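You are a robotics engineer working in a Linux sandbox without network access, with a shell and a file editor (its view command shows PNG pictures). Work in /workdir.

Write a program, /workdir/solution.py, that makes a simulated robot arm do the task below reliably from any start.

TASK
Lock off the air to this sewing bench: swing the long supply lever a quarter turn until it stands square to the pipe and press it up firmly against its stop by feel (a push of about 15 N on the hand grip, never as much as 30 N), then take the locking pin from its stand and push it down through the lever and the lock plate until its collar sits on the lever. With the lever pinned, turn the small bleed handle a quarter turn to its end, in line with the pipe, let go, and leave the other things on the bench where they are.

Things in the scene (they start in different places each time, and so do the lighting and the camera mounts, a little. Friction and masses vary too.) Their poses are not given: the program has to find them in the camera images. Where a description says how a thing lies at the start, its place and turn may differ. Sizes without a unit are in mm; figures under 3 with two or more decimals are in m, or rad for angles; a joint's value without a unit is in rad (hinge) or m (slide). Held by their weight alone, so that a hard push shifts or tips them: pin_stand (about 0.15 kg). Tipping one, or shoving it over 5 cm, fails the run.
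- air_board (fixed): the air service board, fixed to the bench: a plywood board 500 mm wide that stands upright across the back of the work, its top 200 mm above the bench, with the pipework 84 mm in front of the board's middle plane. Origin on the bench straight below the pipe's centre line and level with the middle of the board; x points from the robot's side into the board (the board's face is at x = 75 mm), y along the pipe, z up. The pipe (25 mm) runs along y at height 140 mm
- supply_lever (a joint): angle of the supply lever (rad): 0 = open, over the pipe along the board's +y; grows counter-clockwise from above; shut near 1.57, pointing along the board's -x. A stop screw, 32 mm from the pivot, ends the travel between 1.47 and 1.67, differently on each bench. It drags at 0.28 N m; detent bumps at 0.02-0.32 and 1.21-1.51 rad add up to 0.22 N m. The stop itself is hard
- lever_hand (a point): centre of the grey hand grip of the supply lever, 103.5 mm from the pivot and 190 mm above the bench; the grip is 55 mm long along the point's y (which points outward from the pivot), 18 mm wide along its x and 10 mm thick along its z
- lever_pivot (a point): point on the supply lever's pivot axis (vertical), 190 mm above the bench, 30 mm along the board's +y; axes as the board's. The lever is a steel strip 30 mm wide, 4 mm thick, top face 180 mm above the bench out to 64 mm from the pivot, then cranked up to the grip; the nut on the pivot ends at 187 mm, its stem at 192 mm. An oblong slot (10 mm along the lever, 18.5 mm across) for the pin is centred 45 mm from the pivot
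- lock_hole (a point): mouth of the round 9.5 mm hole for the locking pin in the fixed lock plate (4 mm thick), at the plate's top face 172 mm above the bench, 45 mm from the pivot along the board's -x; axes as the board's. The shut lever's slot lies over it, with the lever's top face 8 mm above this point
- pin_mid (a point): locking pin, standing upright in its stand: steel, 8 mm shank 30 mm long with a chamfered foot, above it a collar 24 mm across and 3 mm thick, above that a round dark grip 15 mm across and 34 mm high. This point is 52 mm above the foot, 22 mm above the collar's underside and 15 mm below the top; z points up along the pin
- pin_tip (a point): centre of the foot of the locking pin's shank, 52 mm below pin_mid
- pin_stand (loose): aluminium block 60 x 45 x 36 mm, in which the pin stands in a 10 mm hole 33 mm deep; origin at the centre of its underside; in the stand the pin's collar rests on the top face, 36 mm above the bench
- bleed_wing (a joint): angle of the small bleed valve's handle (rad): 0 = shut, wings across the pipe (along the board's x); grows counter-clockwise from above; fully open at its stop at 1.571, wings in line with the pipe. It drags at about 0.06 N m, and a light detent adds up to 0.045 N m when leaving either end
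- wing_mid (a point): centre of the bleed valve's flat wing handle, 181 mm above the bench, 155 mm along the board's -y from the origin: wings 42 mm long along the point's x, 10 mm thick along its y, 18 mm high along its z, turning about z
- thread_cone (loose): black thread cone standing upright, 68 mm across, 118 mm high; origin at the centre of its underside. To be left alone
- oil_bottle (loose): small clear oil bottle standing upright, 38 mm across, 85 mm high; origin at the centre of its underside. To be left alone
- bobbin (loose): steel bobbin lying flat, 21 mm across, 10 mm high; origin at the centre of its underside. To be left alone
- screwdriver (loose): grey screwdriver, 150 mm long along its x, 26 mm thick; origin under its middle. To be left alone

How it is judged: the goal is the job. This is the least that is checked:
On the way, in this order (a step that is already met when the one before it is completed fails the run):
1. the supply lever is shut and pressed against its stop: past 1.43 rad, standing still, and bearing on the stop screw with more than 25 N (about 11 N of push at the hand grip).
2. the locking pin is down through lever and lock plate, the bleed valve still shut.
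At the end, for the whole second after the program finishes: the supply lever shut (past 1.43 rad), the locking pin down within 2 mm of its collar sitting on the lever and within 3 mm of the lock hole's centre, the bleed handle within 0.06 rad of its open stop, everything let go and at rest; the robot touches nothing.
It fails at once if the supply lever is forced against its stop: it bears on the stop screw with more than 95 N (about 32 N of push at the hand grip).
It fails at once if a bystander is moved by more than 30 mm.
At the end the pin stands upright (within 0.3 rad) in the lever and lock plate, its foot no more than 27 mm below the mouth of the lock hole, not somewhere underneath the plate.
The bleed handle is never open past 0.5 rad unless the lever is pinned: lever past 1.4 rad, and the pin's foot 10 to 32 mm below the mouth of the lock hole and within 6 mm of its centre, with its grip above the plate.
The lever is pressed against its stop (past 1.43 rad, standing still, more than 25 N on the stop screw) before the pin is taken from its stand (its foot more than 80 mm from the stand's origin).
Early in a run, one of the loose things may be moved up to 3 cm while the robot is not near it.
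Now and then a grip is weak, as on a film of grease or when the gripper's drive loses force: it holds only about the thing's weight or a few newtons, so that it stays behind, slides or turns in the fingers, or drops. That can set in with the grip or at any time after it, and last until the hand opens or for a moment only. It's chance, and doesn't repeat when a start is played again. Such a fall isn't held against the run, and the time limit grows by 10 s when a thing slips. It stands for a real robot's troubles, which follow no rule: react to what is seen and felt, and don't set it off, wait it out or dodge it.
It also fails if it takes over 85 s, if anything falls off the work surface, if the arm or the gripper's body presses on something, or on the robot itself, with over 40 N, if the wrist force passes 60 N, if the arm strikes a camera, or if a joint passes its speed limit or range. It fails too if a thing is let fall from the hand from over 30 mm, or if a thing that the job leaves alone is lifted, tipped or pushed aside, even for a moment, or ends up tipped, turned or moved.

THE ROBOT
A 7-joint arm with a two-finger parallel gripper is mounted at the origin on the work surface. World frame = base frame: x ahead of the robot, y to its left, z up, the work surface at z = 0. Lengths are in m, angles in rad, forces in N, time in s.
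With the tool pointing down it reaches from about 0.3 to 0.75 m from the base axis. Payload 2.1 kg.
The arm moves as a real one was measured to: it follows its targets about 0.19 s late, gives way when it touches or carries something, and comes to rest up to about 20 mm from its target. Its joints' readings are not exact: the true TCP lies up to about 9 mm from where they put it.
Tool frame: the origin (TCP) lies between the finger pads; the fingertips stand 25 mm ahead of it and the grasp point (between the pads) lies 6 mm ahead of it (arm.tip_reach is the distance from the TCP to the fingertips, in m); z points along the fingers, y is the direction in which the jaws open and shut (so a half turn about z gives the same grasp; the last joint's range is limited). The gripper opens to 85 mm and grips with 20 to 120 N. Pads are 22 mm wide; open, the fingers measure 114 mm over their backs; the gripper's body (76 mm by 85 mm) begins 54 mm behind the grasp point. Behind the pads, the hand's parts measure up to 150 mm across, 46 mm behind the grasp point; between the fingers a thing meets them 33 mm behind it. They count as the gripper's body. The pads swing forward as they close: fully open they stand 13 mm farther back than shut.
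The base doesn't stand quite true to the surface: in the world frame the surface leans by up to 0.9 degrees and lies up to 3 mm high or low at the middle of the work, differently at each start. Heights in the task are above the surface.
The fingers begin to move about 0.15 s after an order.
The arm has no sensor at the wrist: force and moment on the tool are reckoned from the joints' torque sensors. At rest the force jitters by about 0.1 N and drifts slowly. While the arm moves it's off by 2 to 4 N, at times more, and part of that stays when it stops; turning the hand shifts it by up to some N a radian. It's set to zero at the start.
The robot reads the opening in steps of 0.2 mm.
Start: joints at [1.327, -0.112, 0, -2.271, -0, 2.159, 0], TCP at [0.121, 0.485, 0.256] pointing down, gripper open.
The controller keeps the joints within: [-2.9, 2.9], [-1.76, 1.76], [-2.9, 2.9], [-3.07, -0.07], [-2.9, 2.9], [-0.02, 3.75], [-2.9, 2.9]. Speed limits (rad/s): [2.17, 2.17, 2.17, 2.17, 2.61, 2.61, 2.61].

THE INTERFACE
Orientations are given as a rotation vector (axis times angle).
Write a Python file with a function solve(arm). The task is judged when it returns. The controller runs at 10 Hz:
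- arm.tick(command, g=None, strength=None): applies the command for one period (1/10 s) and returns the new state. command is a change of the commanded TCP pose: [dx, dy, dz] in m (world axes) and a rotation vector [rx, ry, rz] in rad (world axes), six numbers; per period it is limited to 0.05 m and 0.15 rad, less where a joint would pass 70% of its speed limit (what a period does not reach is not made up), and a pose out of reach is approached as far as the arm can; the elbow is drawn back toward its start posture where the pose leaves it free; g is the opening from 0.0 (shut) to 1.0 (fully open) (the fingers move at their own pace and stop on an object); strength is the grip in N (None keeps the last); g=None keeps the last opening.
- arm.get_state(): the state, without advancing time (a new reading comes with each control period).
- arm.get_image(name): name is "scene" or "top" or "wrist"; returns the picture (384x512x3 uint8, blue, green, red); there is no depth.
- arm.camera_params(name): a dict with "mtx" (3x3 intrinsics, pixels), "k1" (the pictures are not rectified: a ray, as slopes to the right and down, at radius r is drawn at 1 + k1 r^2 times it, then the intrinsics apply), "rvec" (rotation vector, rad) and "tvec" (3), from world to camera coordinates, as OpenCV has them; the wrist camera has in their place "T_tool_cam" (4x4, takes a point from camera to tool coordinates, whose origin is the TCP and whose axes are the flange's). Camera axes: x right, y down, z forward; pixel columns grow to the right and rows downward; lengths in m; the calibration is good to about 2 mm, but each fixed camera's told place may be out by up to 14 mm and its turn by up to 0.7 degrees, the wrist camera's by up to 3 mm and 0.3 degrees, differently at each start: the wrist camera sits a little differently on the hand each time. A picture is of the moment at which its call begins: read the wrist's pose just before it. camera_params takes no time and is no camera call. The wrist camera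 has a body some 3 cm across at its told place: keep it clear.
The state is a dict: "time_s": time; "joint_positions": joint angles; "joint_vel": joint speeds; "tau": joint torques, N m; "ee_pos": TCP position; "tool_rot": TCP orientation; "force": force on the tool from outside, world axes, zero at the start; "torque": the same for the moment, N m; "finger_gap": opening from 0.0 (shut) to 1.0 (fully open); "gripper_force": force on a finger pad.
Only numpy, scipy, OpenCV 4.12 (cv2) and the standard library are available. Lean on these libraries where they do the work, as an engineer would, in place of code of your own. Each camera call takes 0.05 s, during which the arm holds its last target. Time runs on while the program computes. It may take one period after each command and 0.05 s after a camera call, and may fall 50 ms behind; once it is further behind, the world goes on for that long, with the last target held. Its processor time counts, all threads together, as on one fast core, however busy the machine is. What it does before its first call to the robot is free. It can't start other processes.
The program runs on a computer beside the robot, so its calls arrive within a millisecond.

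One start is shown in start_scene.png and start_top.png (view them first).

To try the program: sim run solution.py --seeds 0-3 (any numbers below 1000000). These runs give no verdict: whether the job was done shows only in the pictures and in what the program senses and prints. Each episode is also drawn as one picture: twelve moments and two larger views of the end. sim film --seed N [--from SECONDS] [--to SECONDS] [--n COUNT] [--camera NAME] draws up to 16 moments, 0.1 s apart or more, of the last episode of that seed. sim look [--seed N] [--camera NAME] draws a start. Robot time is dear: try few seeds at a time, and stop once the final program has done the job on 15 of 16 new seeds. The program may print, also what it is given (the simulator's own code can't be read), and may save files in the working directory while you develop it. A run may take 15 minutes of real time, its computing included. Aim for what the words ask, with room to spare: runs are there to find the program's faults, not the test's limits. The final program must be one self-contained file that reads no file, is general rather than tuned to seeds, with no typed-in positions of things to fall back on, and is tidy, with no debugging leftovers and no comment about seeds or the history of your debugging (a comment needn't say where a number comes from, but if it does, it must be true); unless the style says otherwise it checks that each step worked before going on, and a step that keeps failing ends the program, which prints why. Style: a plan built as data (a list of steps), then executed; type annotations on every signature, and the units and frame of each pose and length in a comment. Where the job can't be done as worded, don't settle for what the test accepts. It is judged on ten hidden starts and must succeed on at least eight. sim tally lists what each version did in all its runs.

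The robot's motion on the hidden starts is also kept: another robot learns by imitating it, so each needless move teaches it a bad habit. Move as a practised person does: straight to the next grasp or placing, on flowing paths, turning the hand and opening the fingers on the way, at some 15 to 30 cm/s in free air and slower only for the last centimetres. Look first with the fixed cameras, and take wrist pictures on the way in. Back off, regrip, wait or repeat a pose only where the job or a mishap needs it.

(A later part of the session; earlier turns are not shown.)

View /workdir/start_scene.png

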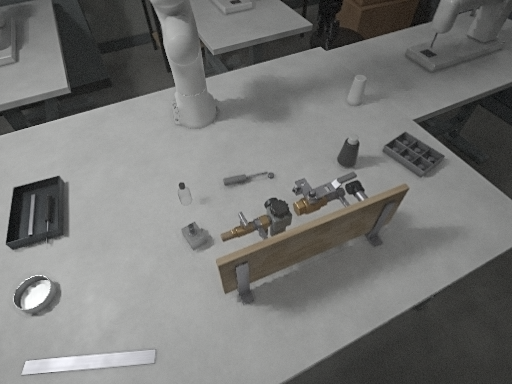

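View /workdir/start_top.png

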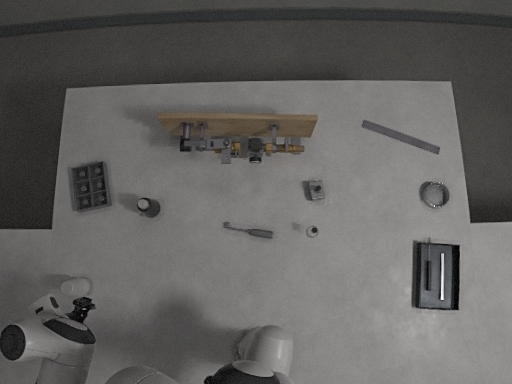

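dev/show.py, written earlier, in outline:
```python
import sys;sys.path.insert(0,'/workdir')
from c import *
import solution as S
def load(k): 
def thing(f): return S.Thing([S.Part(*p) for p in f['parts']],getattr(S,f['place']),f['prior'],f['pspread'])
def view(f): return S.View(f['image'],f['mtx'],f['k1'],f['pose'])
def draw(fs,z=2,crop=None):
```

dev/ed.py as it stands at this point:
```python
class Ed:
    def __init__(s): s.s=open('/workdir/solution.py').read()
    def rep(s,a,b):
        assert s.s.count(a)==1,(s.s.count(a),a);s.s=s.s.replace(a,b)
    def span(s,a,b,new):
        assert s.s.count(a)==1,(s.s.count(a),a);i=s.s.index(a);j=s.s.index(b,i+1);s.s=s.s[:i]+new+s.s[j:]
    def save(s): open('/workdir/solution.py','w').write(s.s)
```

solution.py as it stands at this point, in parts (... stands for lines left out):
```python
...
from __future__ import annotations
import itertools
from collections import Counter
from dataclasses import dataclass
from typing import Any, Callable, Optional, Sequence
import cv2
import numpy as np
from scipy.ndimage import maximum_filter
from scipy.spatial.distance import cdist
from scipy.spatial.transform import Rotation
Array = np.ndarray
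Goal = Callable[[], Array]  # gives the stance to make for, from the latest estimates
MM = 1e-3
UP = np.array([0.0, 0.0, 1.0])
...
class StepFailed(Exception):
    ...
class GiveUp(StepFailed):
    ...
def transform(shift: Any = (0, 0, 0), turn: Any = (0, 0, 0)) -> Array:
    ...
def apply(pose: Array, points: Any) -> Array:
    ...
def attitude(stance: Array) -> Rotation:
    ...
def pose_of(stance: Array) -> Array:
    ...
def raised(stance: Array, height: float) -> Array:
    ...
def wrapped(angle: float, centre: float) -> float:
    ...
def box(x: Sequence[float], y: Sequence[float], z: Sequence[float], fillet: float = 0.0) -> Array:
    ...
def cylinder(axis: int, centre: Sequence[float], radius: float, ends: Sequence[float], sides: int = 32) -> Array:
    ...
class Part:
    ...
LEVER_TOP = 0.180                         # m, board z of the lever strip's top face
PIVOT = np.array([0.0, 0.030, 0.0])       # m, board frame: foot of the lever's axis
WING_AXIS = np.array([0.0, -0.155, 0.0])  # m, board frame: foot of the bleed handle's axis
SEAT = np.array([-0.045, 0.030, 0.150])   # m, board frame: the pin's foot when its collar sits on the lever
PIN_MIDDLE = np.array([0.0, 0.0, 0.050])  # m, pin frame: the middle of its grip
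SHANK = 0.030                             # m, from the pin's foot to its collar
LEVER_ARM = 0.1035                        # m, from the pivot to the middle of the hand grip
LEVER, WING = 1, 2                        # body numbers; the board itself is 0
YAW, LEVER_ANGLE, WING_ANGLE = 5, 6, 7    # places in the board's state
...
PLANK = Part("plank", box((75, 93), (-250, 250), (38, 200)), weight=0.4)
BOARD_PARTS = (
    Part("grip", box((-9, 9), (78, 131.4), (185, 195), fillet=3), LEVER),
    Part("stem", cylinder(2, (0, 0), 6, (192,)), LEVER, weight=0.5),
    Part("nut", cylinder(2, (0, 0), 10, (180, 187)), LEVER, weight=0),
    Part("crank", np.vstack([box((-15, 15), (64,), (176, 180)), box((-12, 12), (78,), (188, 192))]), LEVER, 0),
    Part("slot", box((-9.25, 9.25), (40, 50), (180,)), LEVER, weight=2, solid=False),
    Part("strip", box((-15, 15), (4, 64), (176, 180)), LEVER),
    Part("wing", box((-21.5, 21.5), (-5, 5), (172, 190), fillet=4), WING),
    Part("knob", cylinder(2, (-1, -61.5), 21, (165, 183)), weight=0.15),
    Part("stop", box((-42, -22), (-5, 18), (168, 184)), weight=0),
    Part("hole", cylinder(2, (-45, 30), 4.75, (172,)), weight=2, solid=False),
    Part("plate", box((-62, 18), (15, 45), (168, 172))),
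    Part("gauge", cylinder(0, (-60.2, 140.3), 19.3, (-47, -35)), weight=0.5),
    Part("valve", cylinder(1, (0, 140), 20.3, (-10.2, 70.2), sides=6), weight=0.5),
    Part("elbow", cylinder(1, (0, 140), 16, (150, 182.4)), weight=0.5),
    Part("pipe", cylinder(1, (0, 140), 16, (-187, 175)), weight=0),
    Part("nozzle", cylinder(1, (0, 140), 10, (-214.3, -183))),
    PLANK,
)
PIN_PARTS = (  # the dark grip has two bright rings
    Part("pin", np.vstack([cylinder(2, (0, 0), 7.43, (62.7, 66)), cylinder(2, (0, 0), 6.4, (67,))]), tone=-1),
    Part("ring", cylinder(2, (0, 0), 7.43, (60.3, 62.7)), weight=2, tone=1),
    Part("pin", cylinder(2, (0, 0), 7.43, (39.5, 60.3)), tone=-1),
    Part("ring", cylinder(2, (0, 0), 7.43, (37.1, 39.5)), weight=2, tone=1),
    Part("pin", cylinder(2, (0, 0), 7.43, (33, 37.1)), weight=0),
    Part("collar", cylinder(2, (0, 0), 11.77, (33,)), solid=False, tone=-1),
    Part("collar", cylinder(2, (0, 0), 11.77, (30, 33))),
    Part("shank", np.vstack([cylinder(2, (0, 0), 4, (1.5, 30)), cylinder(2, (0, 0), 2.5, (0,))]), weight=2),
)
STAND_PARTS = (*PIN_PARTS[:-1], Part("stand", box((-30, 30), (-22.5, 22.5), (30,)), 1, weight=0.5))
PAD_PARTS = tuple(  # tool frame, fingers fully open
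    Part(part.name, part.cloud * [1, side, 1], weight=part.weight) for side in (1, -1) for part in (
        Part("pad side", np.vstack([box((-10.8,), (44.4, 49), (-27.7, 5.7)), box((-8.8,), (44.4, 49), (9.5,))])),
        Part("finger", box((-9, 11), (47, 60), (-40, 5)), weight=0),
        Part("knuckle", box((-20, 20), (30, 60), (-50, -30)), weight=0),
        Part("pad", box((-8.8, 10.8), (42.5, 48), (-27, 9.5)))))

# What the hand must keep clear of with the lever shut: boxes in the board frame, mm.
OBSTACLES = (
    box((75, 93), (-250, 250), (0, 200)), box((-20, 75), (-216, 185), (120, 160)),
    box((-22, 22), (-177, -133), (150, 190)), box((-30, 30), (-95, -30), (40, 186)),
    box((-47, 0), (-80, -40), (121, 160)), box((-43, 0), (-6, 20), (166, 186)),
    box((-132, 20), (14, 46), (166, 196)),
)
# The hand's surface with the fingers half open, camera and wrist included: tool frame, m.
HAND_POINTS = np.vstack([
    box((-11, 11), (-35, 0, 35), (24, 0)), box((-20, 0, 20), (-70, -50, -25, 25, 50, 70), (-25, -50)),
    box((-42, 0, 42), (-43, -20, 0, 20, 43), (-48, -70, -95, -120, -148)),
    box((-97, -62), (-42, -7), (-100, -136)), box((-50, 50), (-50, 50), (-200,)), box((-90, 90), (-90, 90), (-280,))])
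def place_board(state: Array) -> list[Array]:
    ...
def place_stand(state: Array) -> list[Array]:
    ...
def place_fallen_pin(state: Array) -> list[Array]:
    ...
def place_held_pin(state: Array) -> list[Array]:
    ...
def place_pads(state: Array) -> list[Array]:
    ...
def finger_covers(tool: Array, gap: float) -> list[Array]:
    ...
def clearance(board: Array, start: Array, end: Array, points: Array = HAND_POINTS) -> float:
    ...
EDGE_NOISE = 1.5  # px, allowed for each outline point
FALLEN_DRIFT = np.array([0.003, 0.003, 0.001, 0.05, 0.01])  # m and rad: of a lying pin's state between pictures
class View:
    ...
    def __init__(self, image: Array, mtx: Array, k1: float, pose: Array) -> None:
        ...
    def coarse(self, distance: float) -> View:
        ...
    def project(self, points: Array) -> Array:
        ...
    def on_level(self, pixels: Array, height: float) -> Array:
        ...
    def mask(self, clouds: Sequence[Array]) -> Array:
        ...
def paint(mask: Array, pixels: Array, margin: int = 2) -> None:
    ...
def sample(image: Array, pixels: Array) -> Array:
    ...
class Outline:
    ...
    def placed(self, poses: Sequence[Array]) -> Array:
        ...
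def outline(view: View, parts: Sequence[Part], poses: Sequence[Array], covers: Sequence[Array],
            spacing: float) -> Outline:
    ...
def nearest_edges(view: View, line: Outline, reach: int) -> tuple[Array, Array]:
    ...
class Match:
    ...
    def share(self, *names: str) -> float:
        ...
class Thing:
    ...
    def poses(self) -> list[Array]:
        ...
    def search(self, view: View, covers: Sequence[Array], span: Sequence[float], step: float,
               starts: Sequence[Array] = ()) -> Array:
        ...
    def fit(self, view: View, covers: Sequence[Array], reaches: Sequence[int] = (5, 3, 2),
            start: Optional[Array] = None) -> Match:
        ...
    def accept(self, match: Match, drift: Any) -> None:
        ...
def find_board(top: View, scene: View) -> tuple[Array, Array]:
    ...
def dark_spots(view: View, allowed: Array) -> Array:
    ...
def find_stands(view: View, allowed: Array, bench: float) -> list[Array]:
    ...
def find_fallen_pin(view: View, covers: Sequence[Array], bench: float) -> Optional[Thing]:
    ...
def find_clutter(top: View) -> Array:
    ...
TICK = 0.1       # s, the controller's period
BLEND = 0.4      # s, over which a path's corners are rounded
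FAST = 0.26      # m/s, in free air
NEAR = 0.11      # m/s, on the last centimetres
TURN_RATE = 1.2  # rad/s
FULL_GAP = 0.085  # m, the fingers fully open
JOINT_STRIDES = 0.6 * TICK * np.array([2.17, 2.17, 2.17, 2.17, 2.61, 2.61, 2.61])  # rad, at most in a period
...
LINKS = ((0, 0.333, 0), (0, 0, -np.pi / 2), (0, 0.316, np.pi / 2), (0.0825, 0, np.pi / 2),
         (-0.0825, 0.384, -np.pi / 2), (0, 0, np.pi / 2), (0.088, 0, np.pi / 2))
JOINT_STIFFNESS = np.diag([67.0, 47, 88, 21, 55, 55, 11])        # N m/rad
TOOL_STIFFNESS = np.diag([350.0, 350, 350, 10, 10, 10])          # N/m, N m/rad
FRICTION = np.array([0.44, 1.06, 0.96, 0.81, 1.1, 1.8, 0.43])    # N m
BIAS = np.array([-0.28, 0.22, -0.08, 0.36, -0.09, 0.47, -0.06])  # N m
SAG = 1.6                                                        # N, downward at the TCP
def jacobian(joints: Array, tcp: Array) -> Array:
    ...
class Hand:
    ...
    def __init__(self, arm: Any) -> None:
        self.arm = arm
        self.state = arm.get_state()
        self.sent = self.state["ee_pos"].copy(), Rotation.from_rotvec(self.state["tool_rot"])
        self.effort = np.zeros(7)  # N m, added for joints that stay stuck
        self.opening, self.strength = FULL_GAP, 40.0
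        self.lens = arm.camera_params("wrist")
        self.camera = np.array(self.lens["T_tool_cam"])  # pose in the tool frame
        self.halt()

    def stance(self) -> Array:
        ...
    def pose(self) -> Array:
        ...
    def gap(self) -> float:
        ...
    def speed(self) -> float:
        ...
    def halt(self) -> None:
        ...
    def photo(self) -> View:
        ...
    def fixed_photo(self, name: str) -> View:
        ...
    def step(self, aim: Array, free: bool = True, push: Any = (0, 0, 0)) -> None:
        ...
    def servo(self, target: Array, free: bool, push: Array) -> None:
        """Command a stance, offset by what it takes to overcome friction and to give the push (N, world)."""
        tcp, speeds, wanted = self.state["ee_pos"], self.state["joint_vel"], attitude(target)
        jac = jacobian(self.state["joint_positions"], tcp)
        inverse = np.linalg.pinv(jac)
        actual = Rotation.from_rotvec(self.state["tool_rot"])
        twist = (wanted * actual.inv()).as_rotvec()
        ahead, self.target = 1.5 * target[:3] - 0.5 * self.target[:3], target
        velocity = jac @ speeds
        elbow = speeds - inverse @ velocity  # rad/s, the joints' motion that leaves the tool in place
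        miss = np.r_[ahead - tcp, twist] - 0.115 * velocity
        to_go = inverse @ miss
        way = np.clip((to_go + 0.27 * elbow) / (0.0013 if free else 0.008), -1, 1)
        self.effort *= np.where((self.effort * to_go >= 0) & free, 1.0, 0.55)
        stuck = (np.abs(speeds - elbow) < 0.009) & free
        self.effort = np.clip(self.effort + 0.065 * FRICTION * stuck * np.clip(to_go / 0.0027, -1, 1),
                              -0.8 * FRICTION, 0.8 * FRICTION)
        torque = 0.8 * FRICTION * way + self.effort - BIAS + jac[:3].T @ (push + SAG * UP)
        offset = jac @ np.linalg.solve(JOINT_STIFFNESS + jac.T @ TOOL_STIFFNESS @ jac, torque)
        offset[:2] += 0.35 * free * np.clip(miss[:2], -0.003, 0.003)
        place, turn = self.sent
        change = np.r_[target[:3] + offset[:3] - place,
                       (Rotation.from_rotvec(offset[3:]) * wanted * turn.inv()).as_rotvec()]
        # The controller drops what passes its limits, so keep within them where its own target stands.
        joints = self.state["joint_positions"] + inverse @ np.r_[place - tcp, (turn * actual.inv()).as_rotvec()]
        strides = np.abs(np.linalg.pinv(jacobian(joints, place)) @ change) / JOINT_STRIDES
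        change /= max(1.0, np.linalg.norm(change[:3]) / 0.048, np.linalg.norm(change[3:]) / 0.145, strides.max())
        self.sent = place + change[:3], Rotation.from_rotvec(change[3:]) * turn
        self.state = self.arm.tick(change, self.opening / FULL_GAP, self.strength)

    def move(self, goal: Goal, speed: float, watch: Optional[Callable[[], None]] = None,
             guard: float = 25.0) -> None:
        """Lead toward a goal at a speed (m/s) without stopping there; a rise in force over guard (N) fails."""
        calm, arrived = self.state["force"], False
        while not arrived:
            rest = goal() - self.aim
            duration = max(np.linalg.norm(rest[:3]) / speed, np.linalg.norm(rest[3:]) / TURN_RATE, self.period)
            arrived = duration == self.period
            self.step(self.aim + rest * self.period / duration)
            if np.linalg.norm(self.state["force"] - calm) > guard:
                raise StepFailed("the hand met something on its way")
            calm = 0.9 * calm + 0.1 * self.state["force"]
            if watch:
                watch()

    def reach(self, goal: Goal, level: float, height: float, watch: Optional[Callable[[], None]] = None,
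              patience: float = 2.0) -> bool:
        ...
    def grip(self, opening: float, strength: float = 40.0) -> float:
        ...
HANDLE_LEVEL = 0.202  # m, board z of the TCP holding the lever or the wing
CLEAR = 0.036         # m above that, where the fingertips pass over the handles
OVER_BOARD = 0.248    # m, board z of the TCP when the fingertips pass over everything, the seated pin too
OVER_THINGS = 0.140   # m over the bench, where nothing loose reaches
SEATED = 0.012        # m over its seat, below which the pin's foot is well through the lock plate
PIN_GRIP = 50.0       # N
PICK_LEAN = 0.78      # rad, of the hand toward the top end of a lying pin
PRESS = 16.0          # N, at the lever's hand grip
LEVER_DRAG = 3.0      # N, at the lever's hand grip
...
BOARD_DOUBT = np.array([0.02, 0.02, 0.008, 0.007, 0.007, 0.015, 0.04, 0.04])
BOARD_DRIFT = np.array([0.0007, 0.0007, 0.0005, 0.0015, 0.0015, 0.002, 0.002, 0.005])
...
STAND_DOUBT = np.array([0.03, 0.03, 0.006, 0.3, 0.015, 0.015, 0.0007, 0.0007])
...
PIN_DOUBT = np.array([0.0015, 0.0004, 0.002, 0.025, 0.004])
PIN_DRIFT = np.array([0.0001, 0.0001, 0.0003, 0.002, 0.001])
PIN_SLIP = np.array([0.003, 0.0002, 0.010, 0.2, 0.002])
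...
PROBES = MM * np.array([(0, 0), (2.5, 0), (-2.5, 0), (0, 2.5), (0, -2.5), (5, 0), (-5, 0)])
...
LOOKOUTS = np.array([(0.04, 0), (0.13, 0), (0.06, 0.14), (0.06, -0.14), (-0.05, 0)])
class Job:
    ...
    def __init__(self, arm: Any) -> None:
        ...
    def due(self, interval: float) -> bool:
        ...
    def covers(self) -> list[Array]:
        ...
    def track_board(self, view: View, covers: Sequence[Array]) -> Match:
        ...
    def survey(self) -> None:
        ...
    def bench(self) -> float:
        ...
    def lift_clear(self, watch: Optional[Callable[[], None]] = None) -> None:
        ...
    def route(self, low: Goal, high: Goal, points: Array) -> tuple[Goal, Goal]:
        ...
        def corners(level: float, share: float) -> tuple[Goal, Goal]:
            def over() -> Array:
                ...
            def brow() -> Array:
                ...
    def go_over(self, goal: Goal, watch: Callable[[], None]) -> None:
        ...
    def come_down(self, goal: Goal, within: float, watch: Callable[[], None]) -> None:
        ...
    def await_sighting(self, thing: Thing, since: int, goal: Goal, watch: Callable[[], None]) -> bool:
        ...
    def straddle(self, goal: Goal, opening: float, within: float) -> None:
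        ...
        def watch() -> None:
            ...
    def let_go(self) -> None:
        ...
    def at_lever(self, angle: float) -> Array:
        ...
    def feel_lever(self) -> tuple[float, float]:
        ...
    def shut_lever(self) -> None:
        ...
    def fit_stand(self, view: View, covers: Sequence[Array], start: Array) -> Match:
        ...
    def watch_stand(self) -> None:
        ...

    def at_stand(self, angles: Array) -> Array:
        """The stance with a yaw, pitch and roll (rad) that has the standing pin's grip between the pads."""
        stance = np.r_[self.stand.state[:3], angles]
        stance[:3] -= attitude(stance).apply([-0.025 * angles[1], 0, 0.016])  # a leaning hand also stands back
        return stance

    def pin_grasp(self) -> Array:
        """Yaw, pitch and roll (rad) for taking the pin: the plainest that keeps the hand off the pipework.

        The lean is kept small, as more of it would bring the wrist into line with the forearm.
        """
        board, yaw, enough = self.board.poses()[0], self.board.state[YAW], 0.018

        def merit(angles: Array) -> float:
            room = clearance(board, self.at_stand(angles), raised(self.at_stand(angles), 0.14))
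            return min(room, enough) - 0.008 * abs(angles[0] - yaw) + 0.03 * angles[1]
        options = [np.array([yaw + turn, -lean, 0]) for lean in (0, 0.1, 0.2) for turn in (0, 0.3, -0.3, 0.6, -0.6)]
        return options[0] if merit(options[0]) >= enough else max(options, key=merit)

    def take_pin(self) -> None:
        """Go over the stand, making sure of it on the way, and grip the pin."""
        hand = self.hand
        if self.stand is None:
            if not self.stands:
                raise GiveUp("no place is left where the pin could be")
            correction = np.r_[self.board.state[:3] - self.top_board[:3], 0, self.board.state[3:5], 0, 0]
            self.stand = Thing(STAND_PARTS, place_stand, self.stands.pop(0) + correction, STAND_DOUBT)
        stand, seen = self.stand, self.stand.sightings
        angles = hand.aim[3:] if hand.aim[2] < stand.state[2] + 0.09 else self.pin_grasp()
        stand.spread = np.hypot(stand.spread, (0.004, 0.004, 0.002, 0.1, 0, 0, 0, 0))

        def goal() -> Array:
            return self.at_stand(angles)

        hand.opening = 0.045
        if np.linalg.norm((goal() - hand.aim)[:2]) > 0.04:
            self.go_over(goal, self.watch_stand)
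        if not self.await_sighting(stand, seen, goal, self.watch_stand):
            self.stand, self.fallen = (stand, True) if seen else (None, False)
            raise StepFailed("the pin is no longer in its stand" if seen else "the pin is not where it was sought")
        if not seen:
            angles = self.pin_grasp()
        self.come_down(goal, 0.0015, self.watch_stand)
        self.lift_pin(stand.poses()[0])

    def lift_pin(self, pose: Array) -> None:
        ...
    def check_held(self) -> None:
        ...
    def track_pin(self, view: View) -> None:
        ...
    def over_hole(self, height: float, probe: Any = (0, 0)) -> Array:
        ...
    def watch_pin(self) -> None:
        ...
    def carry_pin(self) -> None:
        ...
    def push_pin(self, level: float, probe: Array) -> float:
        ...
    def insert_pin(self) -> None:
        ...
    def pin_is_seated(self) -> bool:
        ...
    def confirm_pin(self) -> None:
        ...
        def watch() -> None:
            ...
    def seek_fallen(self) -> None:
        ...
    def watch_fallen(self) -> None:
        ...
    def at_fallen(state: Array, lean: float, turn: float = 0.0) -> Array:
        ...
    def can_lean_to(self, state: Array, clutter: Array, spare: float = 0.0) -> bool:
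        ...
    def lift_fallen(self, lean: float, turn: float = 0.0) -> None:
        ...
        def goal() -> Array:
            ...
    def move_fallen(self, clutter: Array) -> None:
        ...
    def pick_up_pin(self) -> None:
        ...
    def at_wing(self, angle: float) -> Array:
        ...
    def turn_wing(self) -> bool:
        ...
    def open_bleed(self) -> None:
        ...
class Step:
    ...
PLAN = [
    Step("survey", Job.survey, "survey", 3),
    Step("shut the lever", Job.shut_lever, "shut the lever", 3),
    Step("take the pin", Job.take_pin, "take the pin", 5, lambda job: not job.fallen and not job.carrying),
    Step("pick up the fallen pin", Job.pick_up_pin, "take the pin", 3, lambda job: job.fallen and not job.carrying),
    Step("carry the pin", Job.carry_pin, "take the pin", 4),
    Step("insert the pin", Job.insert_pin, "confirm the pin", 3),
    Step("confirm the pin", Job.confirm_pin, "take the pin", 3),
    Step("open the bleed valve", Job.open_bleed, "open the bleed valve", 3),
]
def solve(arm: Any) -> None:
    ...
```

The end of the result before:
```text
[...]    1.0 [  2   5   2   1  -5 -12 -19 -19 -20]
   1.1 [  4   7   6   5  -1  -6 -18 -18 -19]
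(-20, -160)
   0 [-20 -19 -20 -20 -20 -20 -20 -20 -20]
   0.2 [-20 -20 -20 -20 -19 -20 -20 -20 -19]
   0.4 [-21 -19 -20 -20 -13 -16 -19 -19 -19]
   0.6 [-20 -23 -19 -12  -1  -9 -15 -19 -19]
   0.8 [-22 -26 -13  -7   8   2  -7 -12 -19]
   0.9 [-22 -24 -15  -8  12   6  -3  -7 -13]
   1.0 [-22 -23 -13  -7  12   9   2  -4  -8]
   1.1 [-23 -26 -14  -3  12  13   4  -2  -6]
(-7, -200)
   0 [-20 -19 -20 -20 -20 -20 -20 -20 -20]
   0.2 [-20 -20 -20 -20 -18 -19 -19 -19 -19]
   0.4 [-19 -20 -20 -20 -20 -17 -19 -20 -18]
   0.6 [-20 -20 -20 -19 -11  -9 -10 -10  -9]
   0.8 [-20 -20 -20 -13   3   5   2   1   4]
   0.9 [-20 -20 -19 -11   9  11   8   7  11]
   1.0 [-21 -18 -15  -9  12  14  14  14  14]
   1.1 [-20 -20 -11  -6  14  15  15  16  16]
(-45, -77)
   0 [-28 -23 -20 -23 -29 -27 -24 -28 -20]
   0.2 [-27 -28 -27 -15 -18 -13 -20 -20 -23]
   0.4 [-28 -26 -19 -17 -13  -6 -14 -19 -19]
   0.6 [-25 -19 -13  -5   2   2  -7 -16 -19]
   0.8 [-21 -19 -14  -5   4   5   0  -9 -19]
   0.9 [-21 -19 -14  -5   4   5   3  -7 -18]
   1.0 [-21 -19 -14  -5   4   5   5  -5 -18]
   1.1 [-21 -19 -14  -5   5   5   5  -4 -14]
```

```bash
cd /workdir/dev; export OMP_NUM_THREADS=1; python3 - <<'E'
from show import *
for fn in sorted(glob.glob('../data/r_*'))[7:]:
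    d=load(fn[-8:-4]);o=fn[-8:-4]
    for k in(.1,.2):
        calm=np.zeros(3);M={}
        for r in d['t']:
            f=r['s']['force'];e=np.linalg.norm(f-calm);calm=calm+k*(f-calm)
            if r['free'] and r['fn']:M[r['fn'][0][:5]]=max(M.get(r['fn'][0][:5],0),e)
        o+=' | '+' '.join('%s %.0f'%x for x in M.items())
    print(o)
from solution import *
for k in('6285','7153','3107','1293'):
    d=load(k);st=[f for f in d['fits'] if f['place']=='place_stand' and f['parts'][-1][0]=='stand'];b=[f for f in d['fits'] if f['place']=='place_board' and f['t']<st[0]['t']][-1]['state'];B=place_board(b)[0]
    if len(st[-1]['state'])<8:continue
    for f in st[:2]+st[-1:]:
        j=Job.__new__(Job);j.board=Thing([],place_board,b,0);j.stand=Thing([],place_stand,f['state'],0);a=j.pin_grasp()
        print(k,apply(np.linalg.inv(B),f['state'][:3]).round(3),(a-[b[5],0,0]).round(2),clearance(B,j.at_stand(a),raised(j.at_stand(a),.14)))
E
```

```text
3107 | shut_ 3 take_ 10 carry 2 inser 2 confi 2 open_ 2 | shut_ 2 take_ 8 carry 2 inser 2 confi 2 open_ 2
3370 | shut_ 3 take_ 9 | shut_ 2 take_ 8
3454 | shut_ 5 take_ 9 carry 3 inser 2 confi 2 open_ 3 | shut_ 4 take_ 8 carry 3 inser 2 confi 2 open_ 2
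3478 | shut_ 3 take_ 9 | shut_ 2 take_ 8
9132 | shut_ 7 take_ 7 carry 5 inser 9 confi 3 open_ 3 | shut_ 5 take_ 6 carry 4 inser 9 confi 3 open_ 2
1427 | shut_ 3 take_ 8 carry 3 | shut_ 3 take_ 7 carry 3
6285 | shut_ 7 take_ 7 carry 2 inser 2 confi 2 open_ 4 | shut_ 5 take_ 6 carry 2 inser 2 confi 2 open_ 2
7389 | shut_ 3 take_ 9 carry 3 inser 7 | shut_ 2 take_ 8 carry 2 inser 5
3441 | shut_ 3 take_ 8 carry 2 pick_ 10 inser 3 confi 3 open_ 3 | shut_ 3 take_ 7 carry 2 pick_ 10 inser 3 confi 3 open_ 2
7153 | shut_ 3 take_ 9 carry 3 inser 7 confi 4 open_ 3 | shut_ 2 take_ 8 carry 2 inser 9 confi 3 open_ 2
2112 | shut_ 3 take_ 10 carry 3 inser 7 confi 3 open_ 2 | shut_ 3 take_ 9 carry 3 inser 7 confi 3 open_ 2
9188 | shut_ 3 take_ 10 carry 3 inser 8 confi 3 open_ 2 | shut_ 3 take_ 9 carry 3 inser 7 confi 3 open_ 2
9431 | shut_ 2 take_ 11 carry 3 pick_ 2 | shut_ 2 take_ 9 carry 3 pick_ 2
7131 | shut_ 6 take_ 8 carry 4 pick_ 6 inser 8 confi 2 open_ 5 | shut_ 4 take_ 7 carry 4 pick_ 4 inser 7 confi 2 open_ 4
7012 | shut_ 7 take_ 11 carry 3 pick_ 2 | shut_ 5 take_ 9 carry 3 pick_ 2
1293 | shut_ 6 take_ 38 | shut_ 4 take_ 34
6285 [-0.067 -0.075  0.053] [ 0.  -0.2  0. ] -0.004360349412102907
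6285 [-0.068 -0.077  0.054] [ 0.  -0.2  0. ] -0.003925216764375475
6285 [-0.072 -0.068  0.055] [ 0.  -0.2  0. ] 0.0003195828505282855
7153 [-0.06  -0.155  0.057] [ 0.  -0.2  0. ] 0.008209232938479324
7153 [-0.061 -0.154  0.057] [ 0.  -0.2  0. ] 0.008399318576474902
7153 [-0.061 -0.149  0.056] [ 0.  -0.2  0. ] 0.0060483428371221355
1293 [-0.005  0.136  0.059] [0. 0. 0.] -0.019401060392700925
1293 [-0.006  0.136  0.06 ] [0. 0. 0.] -0.019893263410816958
1293 [-0.006  0.138  0.057] [0. 0. 0.] -0.019753206625603953
```

```bash
cd /workdir/dev; export OMP_NUM_THREADS=1; python3 - <<'E'
from ed import Ed
e=Ed()
e.rep('''        self.opening, self.strength = FULL_GAP, 40.0
''','''        self.calm = np.zeros(3)    # N, world: the force of late, smoothed
        self.opening, self.strength = FULL_GAP, 40.0
''')
e.rep('''        self.state = self.arm.tick(change''','''        self.calm += 0.15 * (self.state["force"] - self.calm)
        self.state = self.arm.tick(change''')
e.rep("guard: float = 25.0","guard: float = 18.0")
e.rep('''        calm, arrived = self.state["force"], False
''','''        arrived = False
''')
e.rep('''self.state["force"] - calm) > guard''','''self.state["force"] - self.calm) > guard''')
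e.rep('''            calm = 0.9 * calm + 0.1 * self.state["force"]
''','')
e.span("    def pin_grasp","    def take_pin",'''    def room_at_stand(self, angles: Array) -> float:
        """The hand's least distance (m) from the pipework as it takes the pin with a yaw, pitch and roll (rad)."""
        return clearance(self.board.poses()[0], self.at_stand(angles), raised(self.at_stand(angles), 0.14))

    def pin_grasp(self) -> Array:
        """Yaw, pitch and roll (rad) for taking the pin: the plainest that keeps the hand off the pipework.

        The lean is kept small, as more of it would bring the wrist into line with the forearm.
        """
        yaw, enough = self.board.state[YAW], 0.018

        def merit(angles: Array) -> float:
            return min(self.room_at_stand(angles), enough) - 0.008 * abs(angles[0] - yaw) + 0.03 * angles[1]

        options = [np.array([yaw + turn, -lean, 0]) for lean in (0, 0.1, 0.2) for turn in (0, 0.3, -0.3, 0.6, -0.6)]
        return options[0] if merit(options[0]) >= enough else max(options, key=merit)

''')
e.rep('''            angles = self.pin_grasp()
        self.come_down''','''            angles = self.pin_grasp()
        if self.room_at_stand(angles) < -0.010:  # m, about as much as the pipework's boxes are oversize
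            raise GiveUp("the pin stands under the pipework, where the hand cannot get down to it")
        self.come_down''')
e.save()
E
grep -n "OBSTACLES = " -B1 -A5 ../solution.py; awk 'length>120{print FILENAME": "FNR}' ../solution.py
```

```text
156-# What the hand must keep clear of with the lever shut: boxes in the board frame, mm.
157:OBSTACLES = (
158-    box((75, 93), (-250, 250), (0, 200)), box((-20, 75), (-216, 185), (120, 160)),
159-    box((-22, 22), (-177, -133), (150, 190)), box((-30, 30), (-95, -30), (40, 186)),
160-    box((-47, 0), (-80, -40), (121, 160)), box((-43, 0), (-6, 20), (166, 186)),
161-    box((-132, 20), (14, 46), (166, 196)),
162-)
```

```bash
cd /workdir/dev; python3 - <<'E'
from ed import Ed
e=Ed()
e.rep("# m, about as much as the pipework's boxes are oversize","# m; the obstacle boxes are somewhat oversize")
e.save()
E
cd ..; sim run solution.py --seeds 2001; sim run solution.py --seeds 3000-3003
```

```text
seed 2001: ran (10.65 s)
  peaks (forces smoothed over 0.04 s; joint_speed as a share of its limit): {'wrist_N': 18.74, 'joint_speed': 0.53}
  printed:
    lever pressed against its stop at 1.61 rad with 17 N
    take the pin: the pin stands under the pipework, where the hand cannot get down to it
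    giving up at the step 'take the pin'
seed 2001 drawn, picture: /workdir/pics/film_40_2001.png
1 run
seed 3000: ran (24.4 s)
  peaks (forces smoothed over 0.04 s; joint_speed as a share of its limit): {'wrist_N': 18.55, 'joint_speed': 0.53}
  printed:
    lever pressed against its stop at 1.65 rad with 19 N
    pin seated
    bleed handle at 1.57 rad, its stop felt
seed 3001: ran (23.35 s)
  peaks (forces smoothed over 0.04 s; joint_speed as a share of its limit): {'wrist_N': 16.87, 'joint_speed': 0.52}
  printed:
    lever pressed against its stop at 1.55 rad with 15 N
    pin seated
    bleed handle at 1.58 rad, its stop felt
seed 3002: ran (26.15 s)
  peaks (forces smoothed over 0.04 s; joint_speed as a share of its limit): {'wrist_N': 17.69, 'joint_speed': 0.53}
  printed:
    lever pressed against its stop at 1.51 rad with 16 N
    pin seated
    bleed handle at 1.57 rad, its stop felt
seed 3003: ran (25.85 s)
  peaks (forces smoothed over 0.04 s; joint_speed as a share of its limit): {'wrist_N': 16.59, 'joint_speed': 0.52}
  printed:
    lever pressed against its stop at 1.54 rad with 18 N
    pin seated
    bleed handle at 1.57 rad, its stop felt
seed 3000 drawn, picture: /workdir/pics/film_44_3000.png
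seed 3001 drawn, picture: /workdir/pics/film_44_3001.png
seed 3002 drawn, picture: /workdir/pics/film_44_3002.png
seed 3003 drawn, picture: /workdir/pics/film_44_3003.png
4 run
```

```bash
cd /workdir; sim run solution.py --seeds 3004-3009
```

```text
seed 3004: ran (28.75 s, 0.1 s of it while the program computed)
  peaks (forces smoothed over 0.04 s; joint_speed as a share of its limit): {'wrist_N': 19.01, 'joint_speed': 0.52}
  printed:
    lever pressed against its stop at 1.65 rad with 17 N
    pin seated
    open the bleed valve: the bleed handle stands at 1.35 rad, short of its end
    bleed handle at 1.57 rad, its stop felt
seed 3005: ran (26.6 s)
  peaks (forces smoothed over 0.04 s; joint_speed as a share of its limit): {'wrist_N': 17.94, 'joint_speed': 0.54}
  printed:
    lever pressed against its stop at 1.52 rad with 19 N
    take the pin: the grip on the pin is weak
    pin seated
    bleed handle at 1.59 rad, its stop felt
seed 3006: ran (25.2 s)
  peaks (forces smoothed over 0.04 s; joint_speed as a share of its limit): {'wrist_N': 17.59, 'joint_speed': 0.51}
  printed:
    lever pressed against its stop at 1.60 rad with 16 N
    pin seated
    bleed handle at 1.58 rad, its stop felt
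seed 3007: ran (23.85 s)
  peaks (forces smoothed over 0.04 s; joint_speed as a share of its limit): {'wrist_N': 18.06, 'joint_speed': 0.52}
  printed:
    lever pressed against its stop at 1.54 rad with 17 N
    pin seated
    bleed handle at 1.54 rad, its stop felt
seed 3008: ran (27.4 s)
  peaks (forces smoothed over 0.04 s; joint_speed as a share of its limit): {'wrist_N': 19.68, 'joint_speed': 0.54}
  printed:
    lever pressed against its stop at 1.54 rad with 19 N
    pin seated
    bleed handle at 1.58 rad, its stop felt
seed 3009: ran (25.75 s)
  peaks (forces smoothed over 0.04 s; joint_speed as a share of its limit): {'wrist_N': 17.45, 'joint_speed': 0.52}
  printed:
    lever pressed against its stop at 1.51 rad with 17 N
    pin seated
    bleed handle at 1.57 rad, its stop felt
seed 3004 drawn, picture: /workdir/pics/film_50_3004.png
seed 3005 drawn, picture: /workdir/pics/film_50_3005.png
seed 3006 drawn, picture: /workdir/pics/film_50_3006.png
seed 3007 drawn, picture: /workdir/pics/film_50_3007.png
seed 3008 drawn, picture: /workdir/pics/film_50_3008.png
seed 3009 drawn, picture: /workdir/pics/film_50_3009.png
6 run
```

```bash
cd /workdir; sim film --seed 3004 --from 19.2 --to 28.7 --n 16 --camera wrist; ls -t pics | head -1; cp pics/$(ls -t pics | head -1) /tmp/b.png; sim run solution.py --seeds 3010-3015; sim tally | tail -3
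```

View /tmp/b.png

```text
picture: /workdir/pics/part_6_3004.png
part_6_3004.png
seed 3010: ran (24.5 s)
  peaks (forces smoothed over 0.04 s; joint_speed as a share of its limit): {'wrist_N': 19.4, 'joint_speed': 0.49}
  printed:
    lever pressed against its stop at 1.63 rad with 17 N
    pin seated
    bleed handle at 1.61 rad, its stop felt
seed 3011: ran (25.15 s)
  peaks (forces smoothed over 0.04 s; joint_speed as a share of its limit): {'wrist_N': 18.28, 'joint_speed': 0.52}
  printed:
    lever pressed against its stop at 1.66 rad with 16 N
    pin seated
    bleed handle at 1.58 rad, its stop felt
seed 3012: ran (27.0 s)
  peaks (forces smoothed over 0.04 s; joint_speed as a share of its limit): {'wrist_N': 15.46, 'joint_speed': 0.52}
  printed:
    lever pressed against its stop at 1.54 rad with 16 N
    pin seated
    bleed handle at 1.58 rad, its stop felt
seed 3013: ran (27.8 s)
  peaks (forces smoothed over 0.04 s; joint_speed as a share of its limit): {'wrist_N': 18.91, 'joint_speed': 0.53}
  printed:
    lever pressed against its stop at 1.58 rad with 16 N
    pin seated
    bleed handle at 1.58 rad, its stop felt
seed 3014: ran (23.0 s)
  peaks (forces smoothed over 0.04 s; joint_speed as a share of its limit): {'wrist_N': 16.61, 'joint_speed': 0.53}
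  printed:
    lever pressed against its stop at 1.52 rad with 17 N
    pin seated
    bleed handle at 1.58 rad, its stop felt
seed 3015: ran (23.75 s)
  peaks (forces smoothed over 0.04 s; joint_speed as a share of its limit): {'wrist_N': 17.78, 'joint_speed': 0.53}
  printed:
    lever pressed against its stop at 1.52 rad with 16 N
    pin seated
    bleed handle at 1.58 rad, its stop felt
seed 3010 drawn, picture: /workdir/pics/film_56_3010.png
seed 3011 drawn, picture: /workdir/pics/film_56_3011.png
seed 3012 drawn, picture: /workdir/pics/film_56_3012.png
seed 3013 drawn, picture: /workdir/pics/film_56_3013.png
seed 3014 drawn, picture: /workdir/pics/film_56_3014.png
seed 3015 drawn, picture: /workdir/pics/film_56_3015.png
6 run
version 12, dev/drop3.py: 2 runs, on seeds 84,98; peak wrist force 21 N, highest fall 143 mm, largest shift of a thing to be left alone 1 mm
version 13, solution.py: 4 runs, on seeds 2000-2003; peak wrist force 19 N, highest fall 0 mm, largest shift of a thing to be left alone 2 mm
version 14, solution.py as it stands: 17 runs, on seeds 2001,3000-3015; peak wrist force 20 N, highest fall 0 mm, largest shift of a thing to be left alone 2 mm
```

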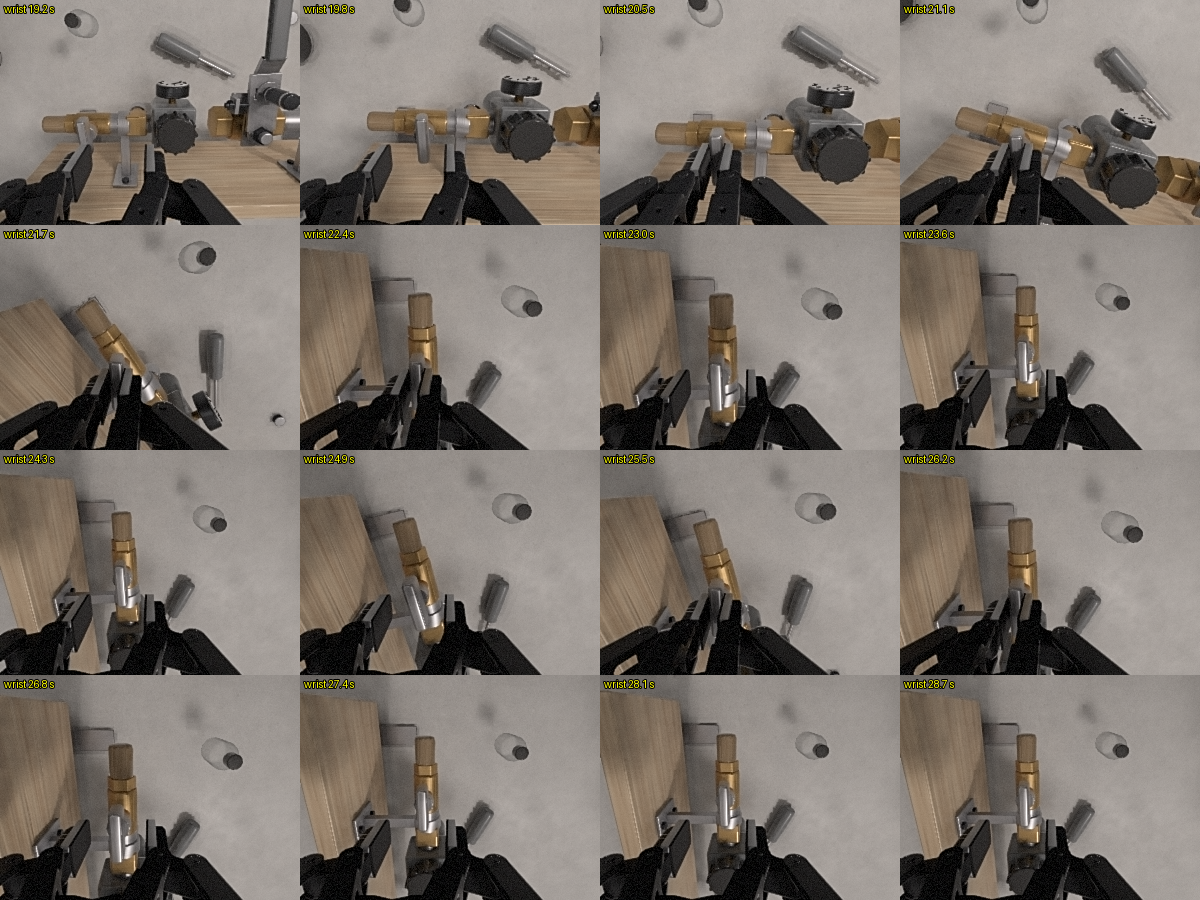

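```bash
cd /workdir; python3 - <<'E'
import subprocess,cv2,glob,numpy as np
T={3000:24.4,3001:23.35,3002:26.15,3003:25.85,3004:24.3,3005:26.6,3006:25.2,3007:23.85,3008:27.4,3009:25.75,3010:24.5,3011:25.15,3012:27.0,3013:27.8,3014:23.0,3015:23.75}
A=[];Bs=[]
def film(s,*a):return cv2.imread(subprocess.run(['sim','film','--seed',str(s),*map(str,a)],capture_output=True,text=True).stdout.split('picture: ')[1].strip())
for s,t in T.items():
    f=cv2.imread(glob.glob(f'pics/film_*_{s}.png')[0]);end=cv2.resize(f[740:1060,130:370],(169,225));e=t+(4.4 if s==3004 else 0)
    w=film(s,'--from',round(t-6.1,1),'--n',1,'--camera','wrist')[:450,:600];w=cv2.resize(w,(300,225),interpolation=cv2.INTER_AREA)
    c=np.hstack([w,end]);cv2.putText(c,str(s),(230,16),0,.55,(0,255,255),1);A.append(c)
    sc=film(s,'--from',round(e-.1,1),'--n',1,'--camera','scene')[110:380,80:520];sc=cv2.convertScaleAbs(sc,alpha=1.3);cv2.putText(sc,str(s),(5,16),0,.55,(0,255,255),1);Bs.append(sc)
for n,I in(('a',A),('b',Bs)):cv2.imwrite(f'/tmp/{n}.png',np.vstack([np.hstack(I[i:i+4]) for i in range(0,16,4)]))
E
```

View /tmp/a.png

View /tmp/b.png

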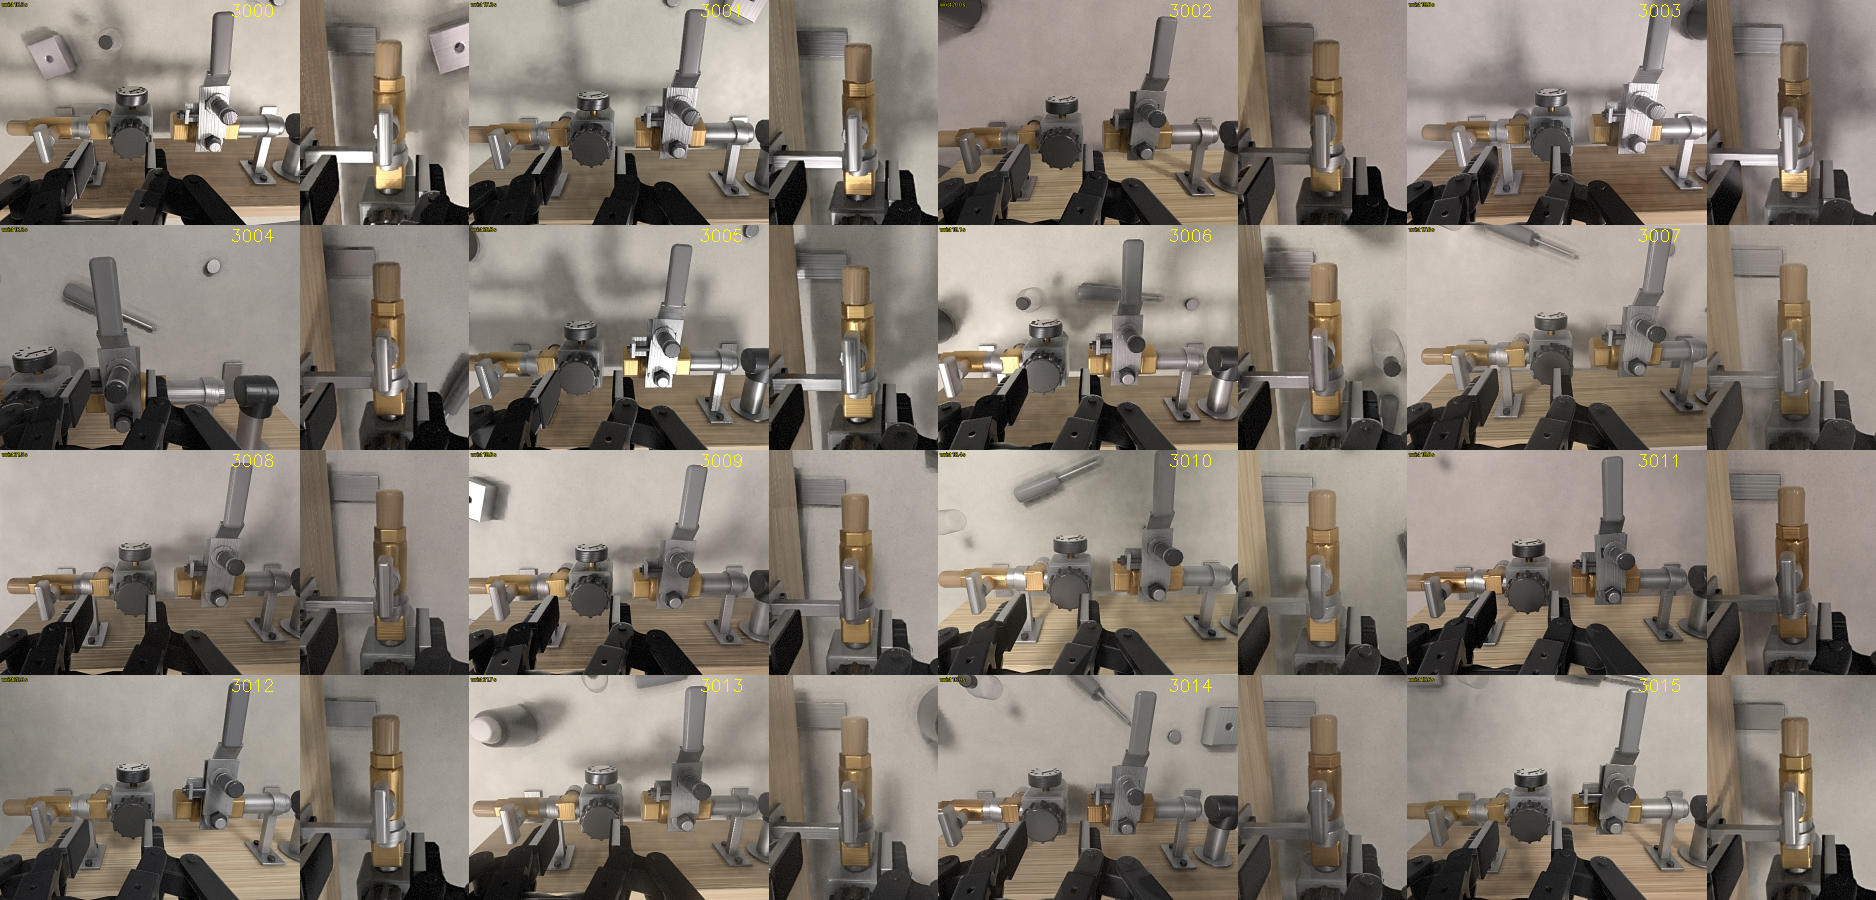

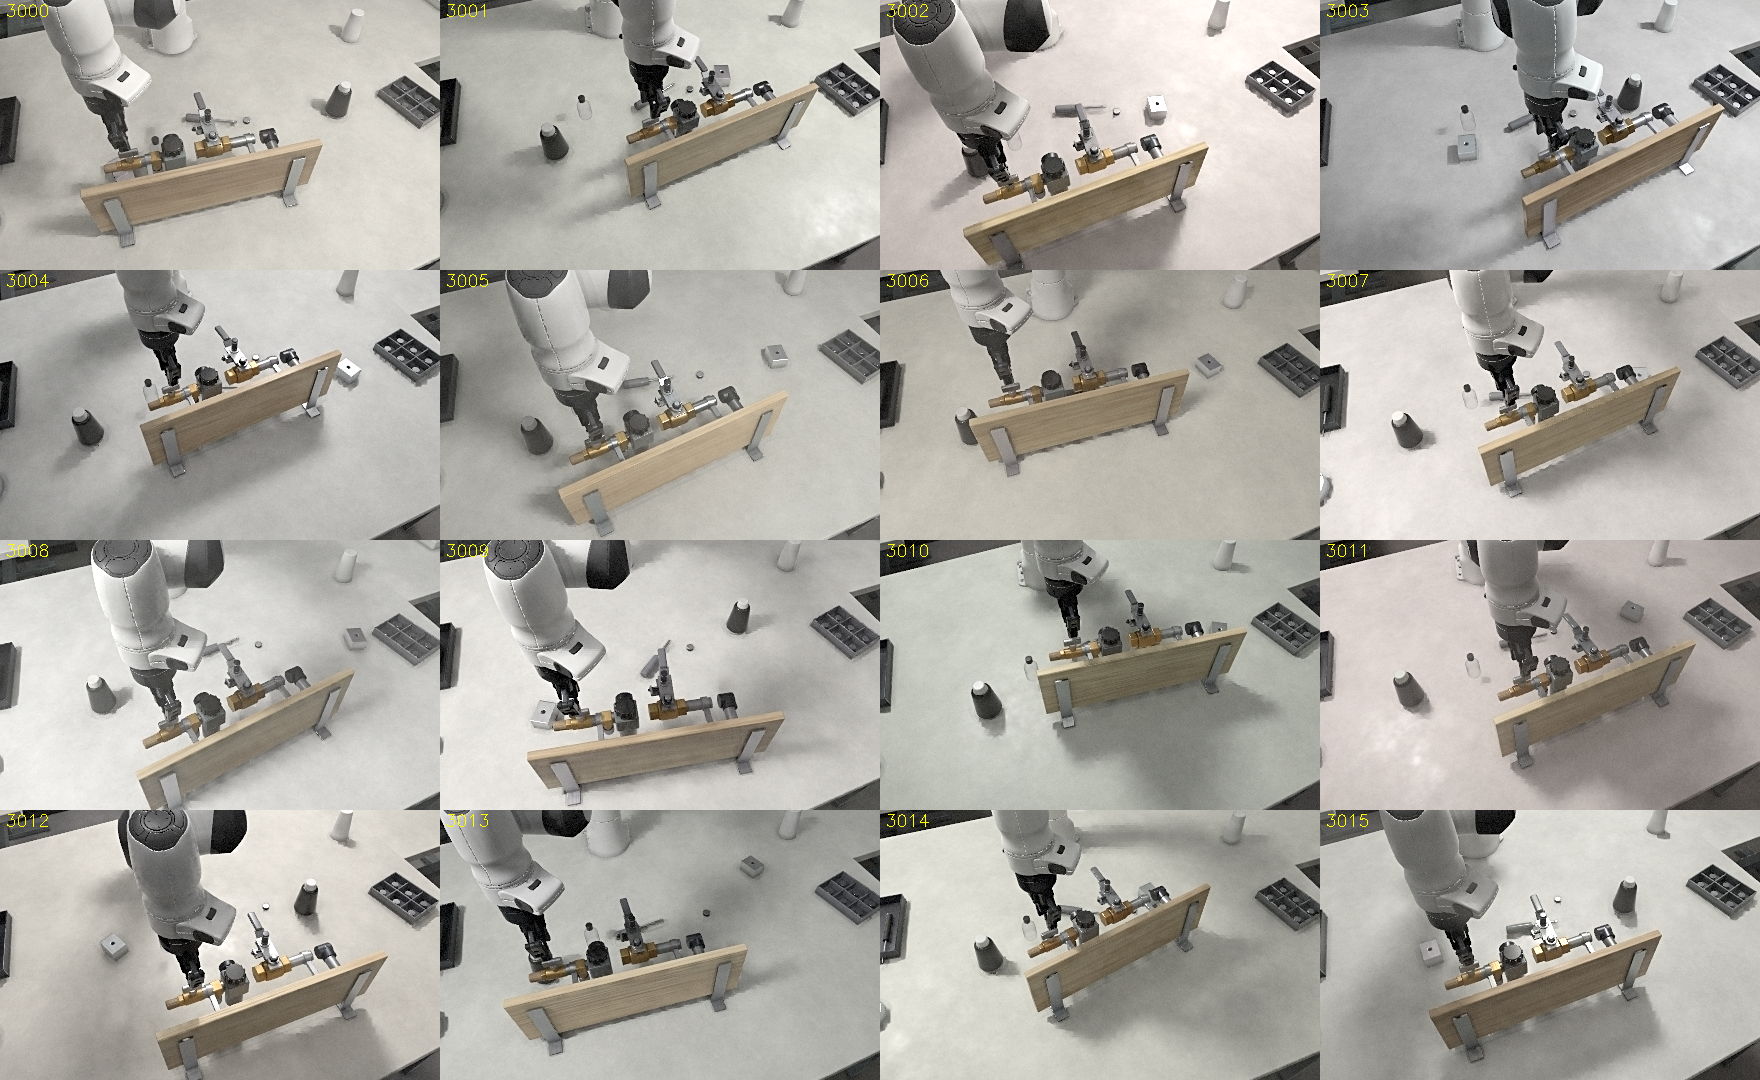

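```bash
cd /workdir; grep -niE "seed|debug|todo|open\(|pickle|imwrite" solution.py; grep -nE "^(import|from)" solution.py; wc -l solution.py; awk 'length>120' solution.py | wc -l; sim tally | tail -7
```

```text
11:from __future__ import annotations
13:import itertools
14:from collections import Counter
15:from dataclasses import dataclass
16:from typing import Any, Callable, Optional, Sequence
18:import cv2
19:import numpy as np
20:from scipy.ndimage import maximum_filter
21:from scipy.spatial.distance import cdist
22:from scipy.spatial.transform import Rotation
1303 solution.py
0
version 8, dev/drop.py: 1 runs, on seeds 48; peak wrist force 16 N, highest fall 131 mm, largest shift of a thing to be left alone 1 mm
version 9, dev/err.py: 2 runs, on seeds 49; peak wrist force 20 N, highest fall 0 mm, largest shift of a thing to be left alone 1 mm
version 10, solution.py: 8 runs, on seeds 1000-1007; peak wrist force 20 N, highest fall 0 mm, largest shift of a thing to be left alone 2 mm
version 11, dev/drop2.py: 1 runs, on seeds 77; peak wrist force 20 N, highest fall 55 mm, largest shift of a thing to be left alone 1 mm
version 12, dev/drop3.py: 2 runs, on seeds 84,98; peak wrist force 21 N, highest fall 143 mm, largest shift of a thing to be left alone 1 mm
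version 13, solution.py: 4 runs, on seeds 2000-2003; peak wrist force 19 N, highest fall 0 mm, largest shift of a thing to be left alone 2 mm
version 14, solution.py as it stands: 17 runs, on seeds 2001,3000-3015; peak wrist force 20 N, highest fall 0 mm, largest shift of a thing to be left alone 2 mm
```

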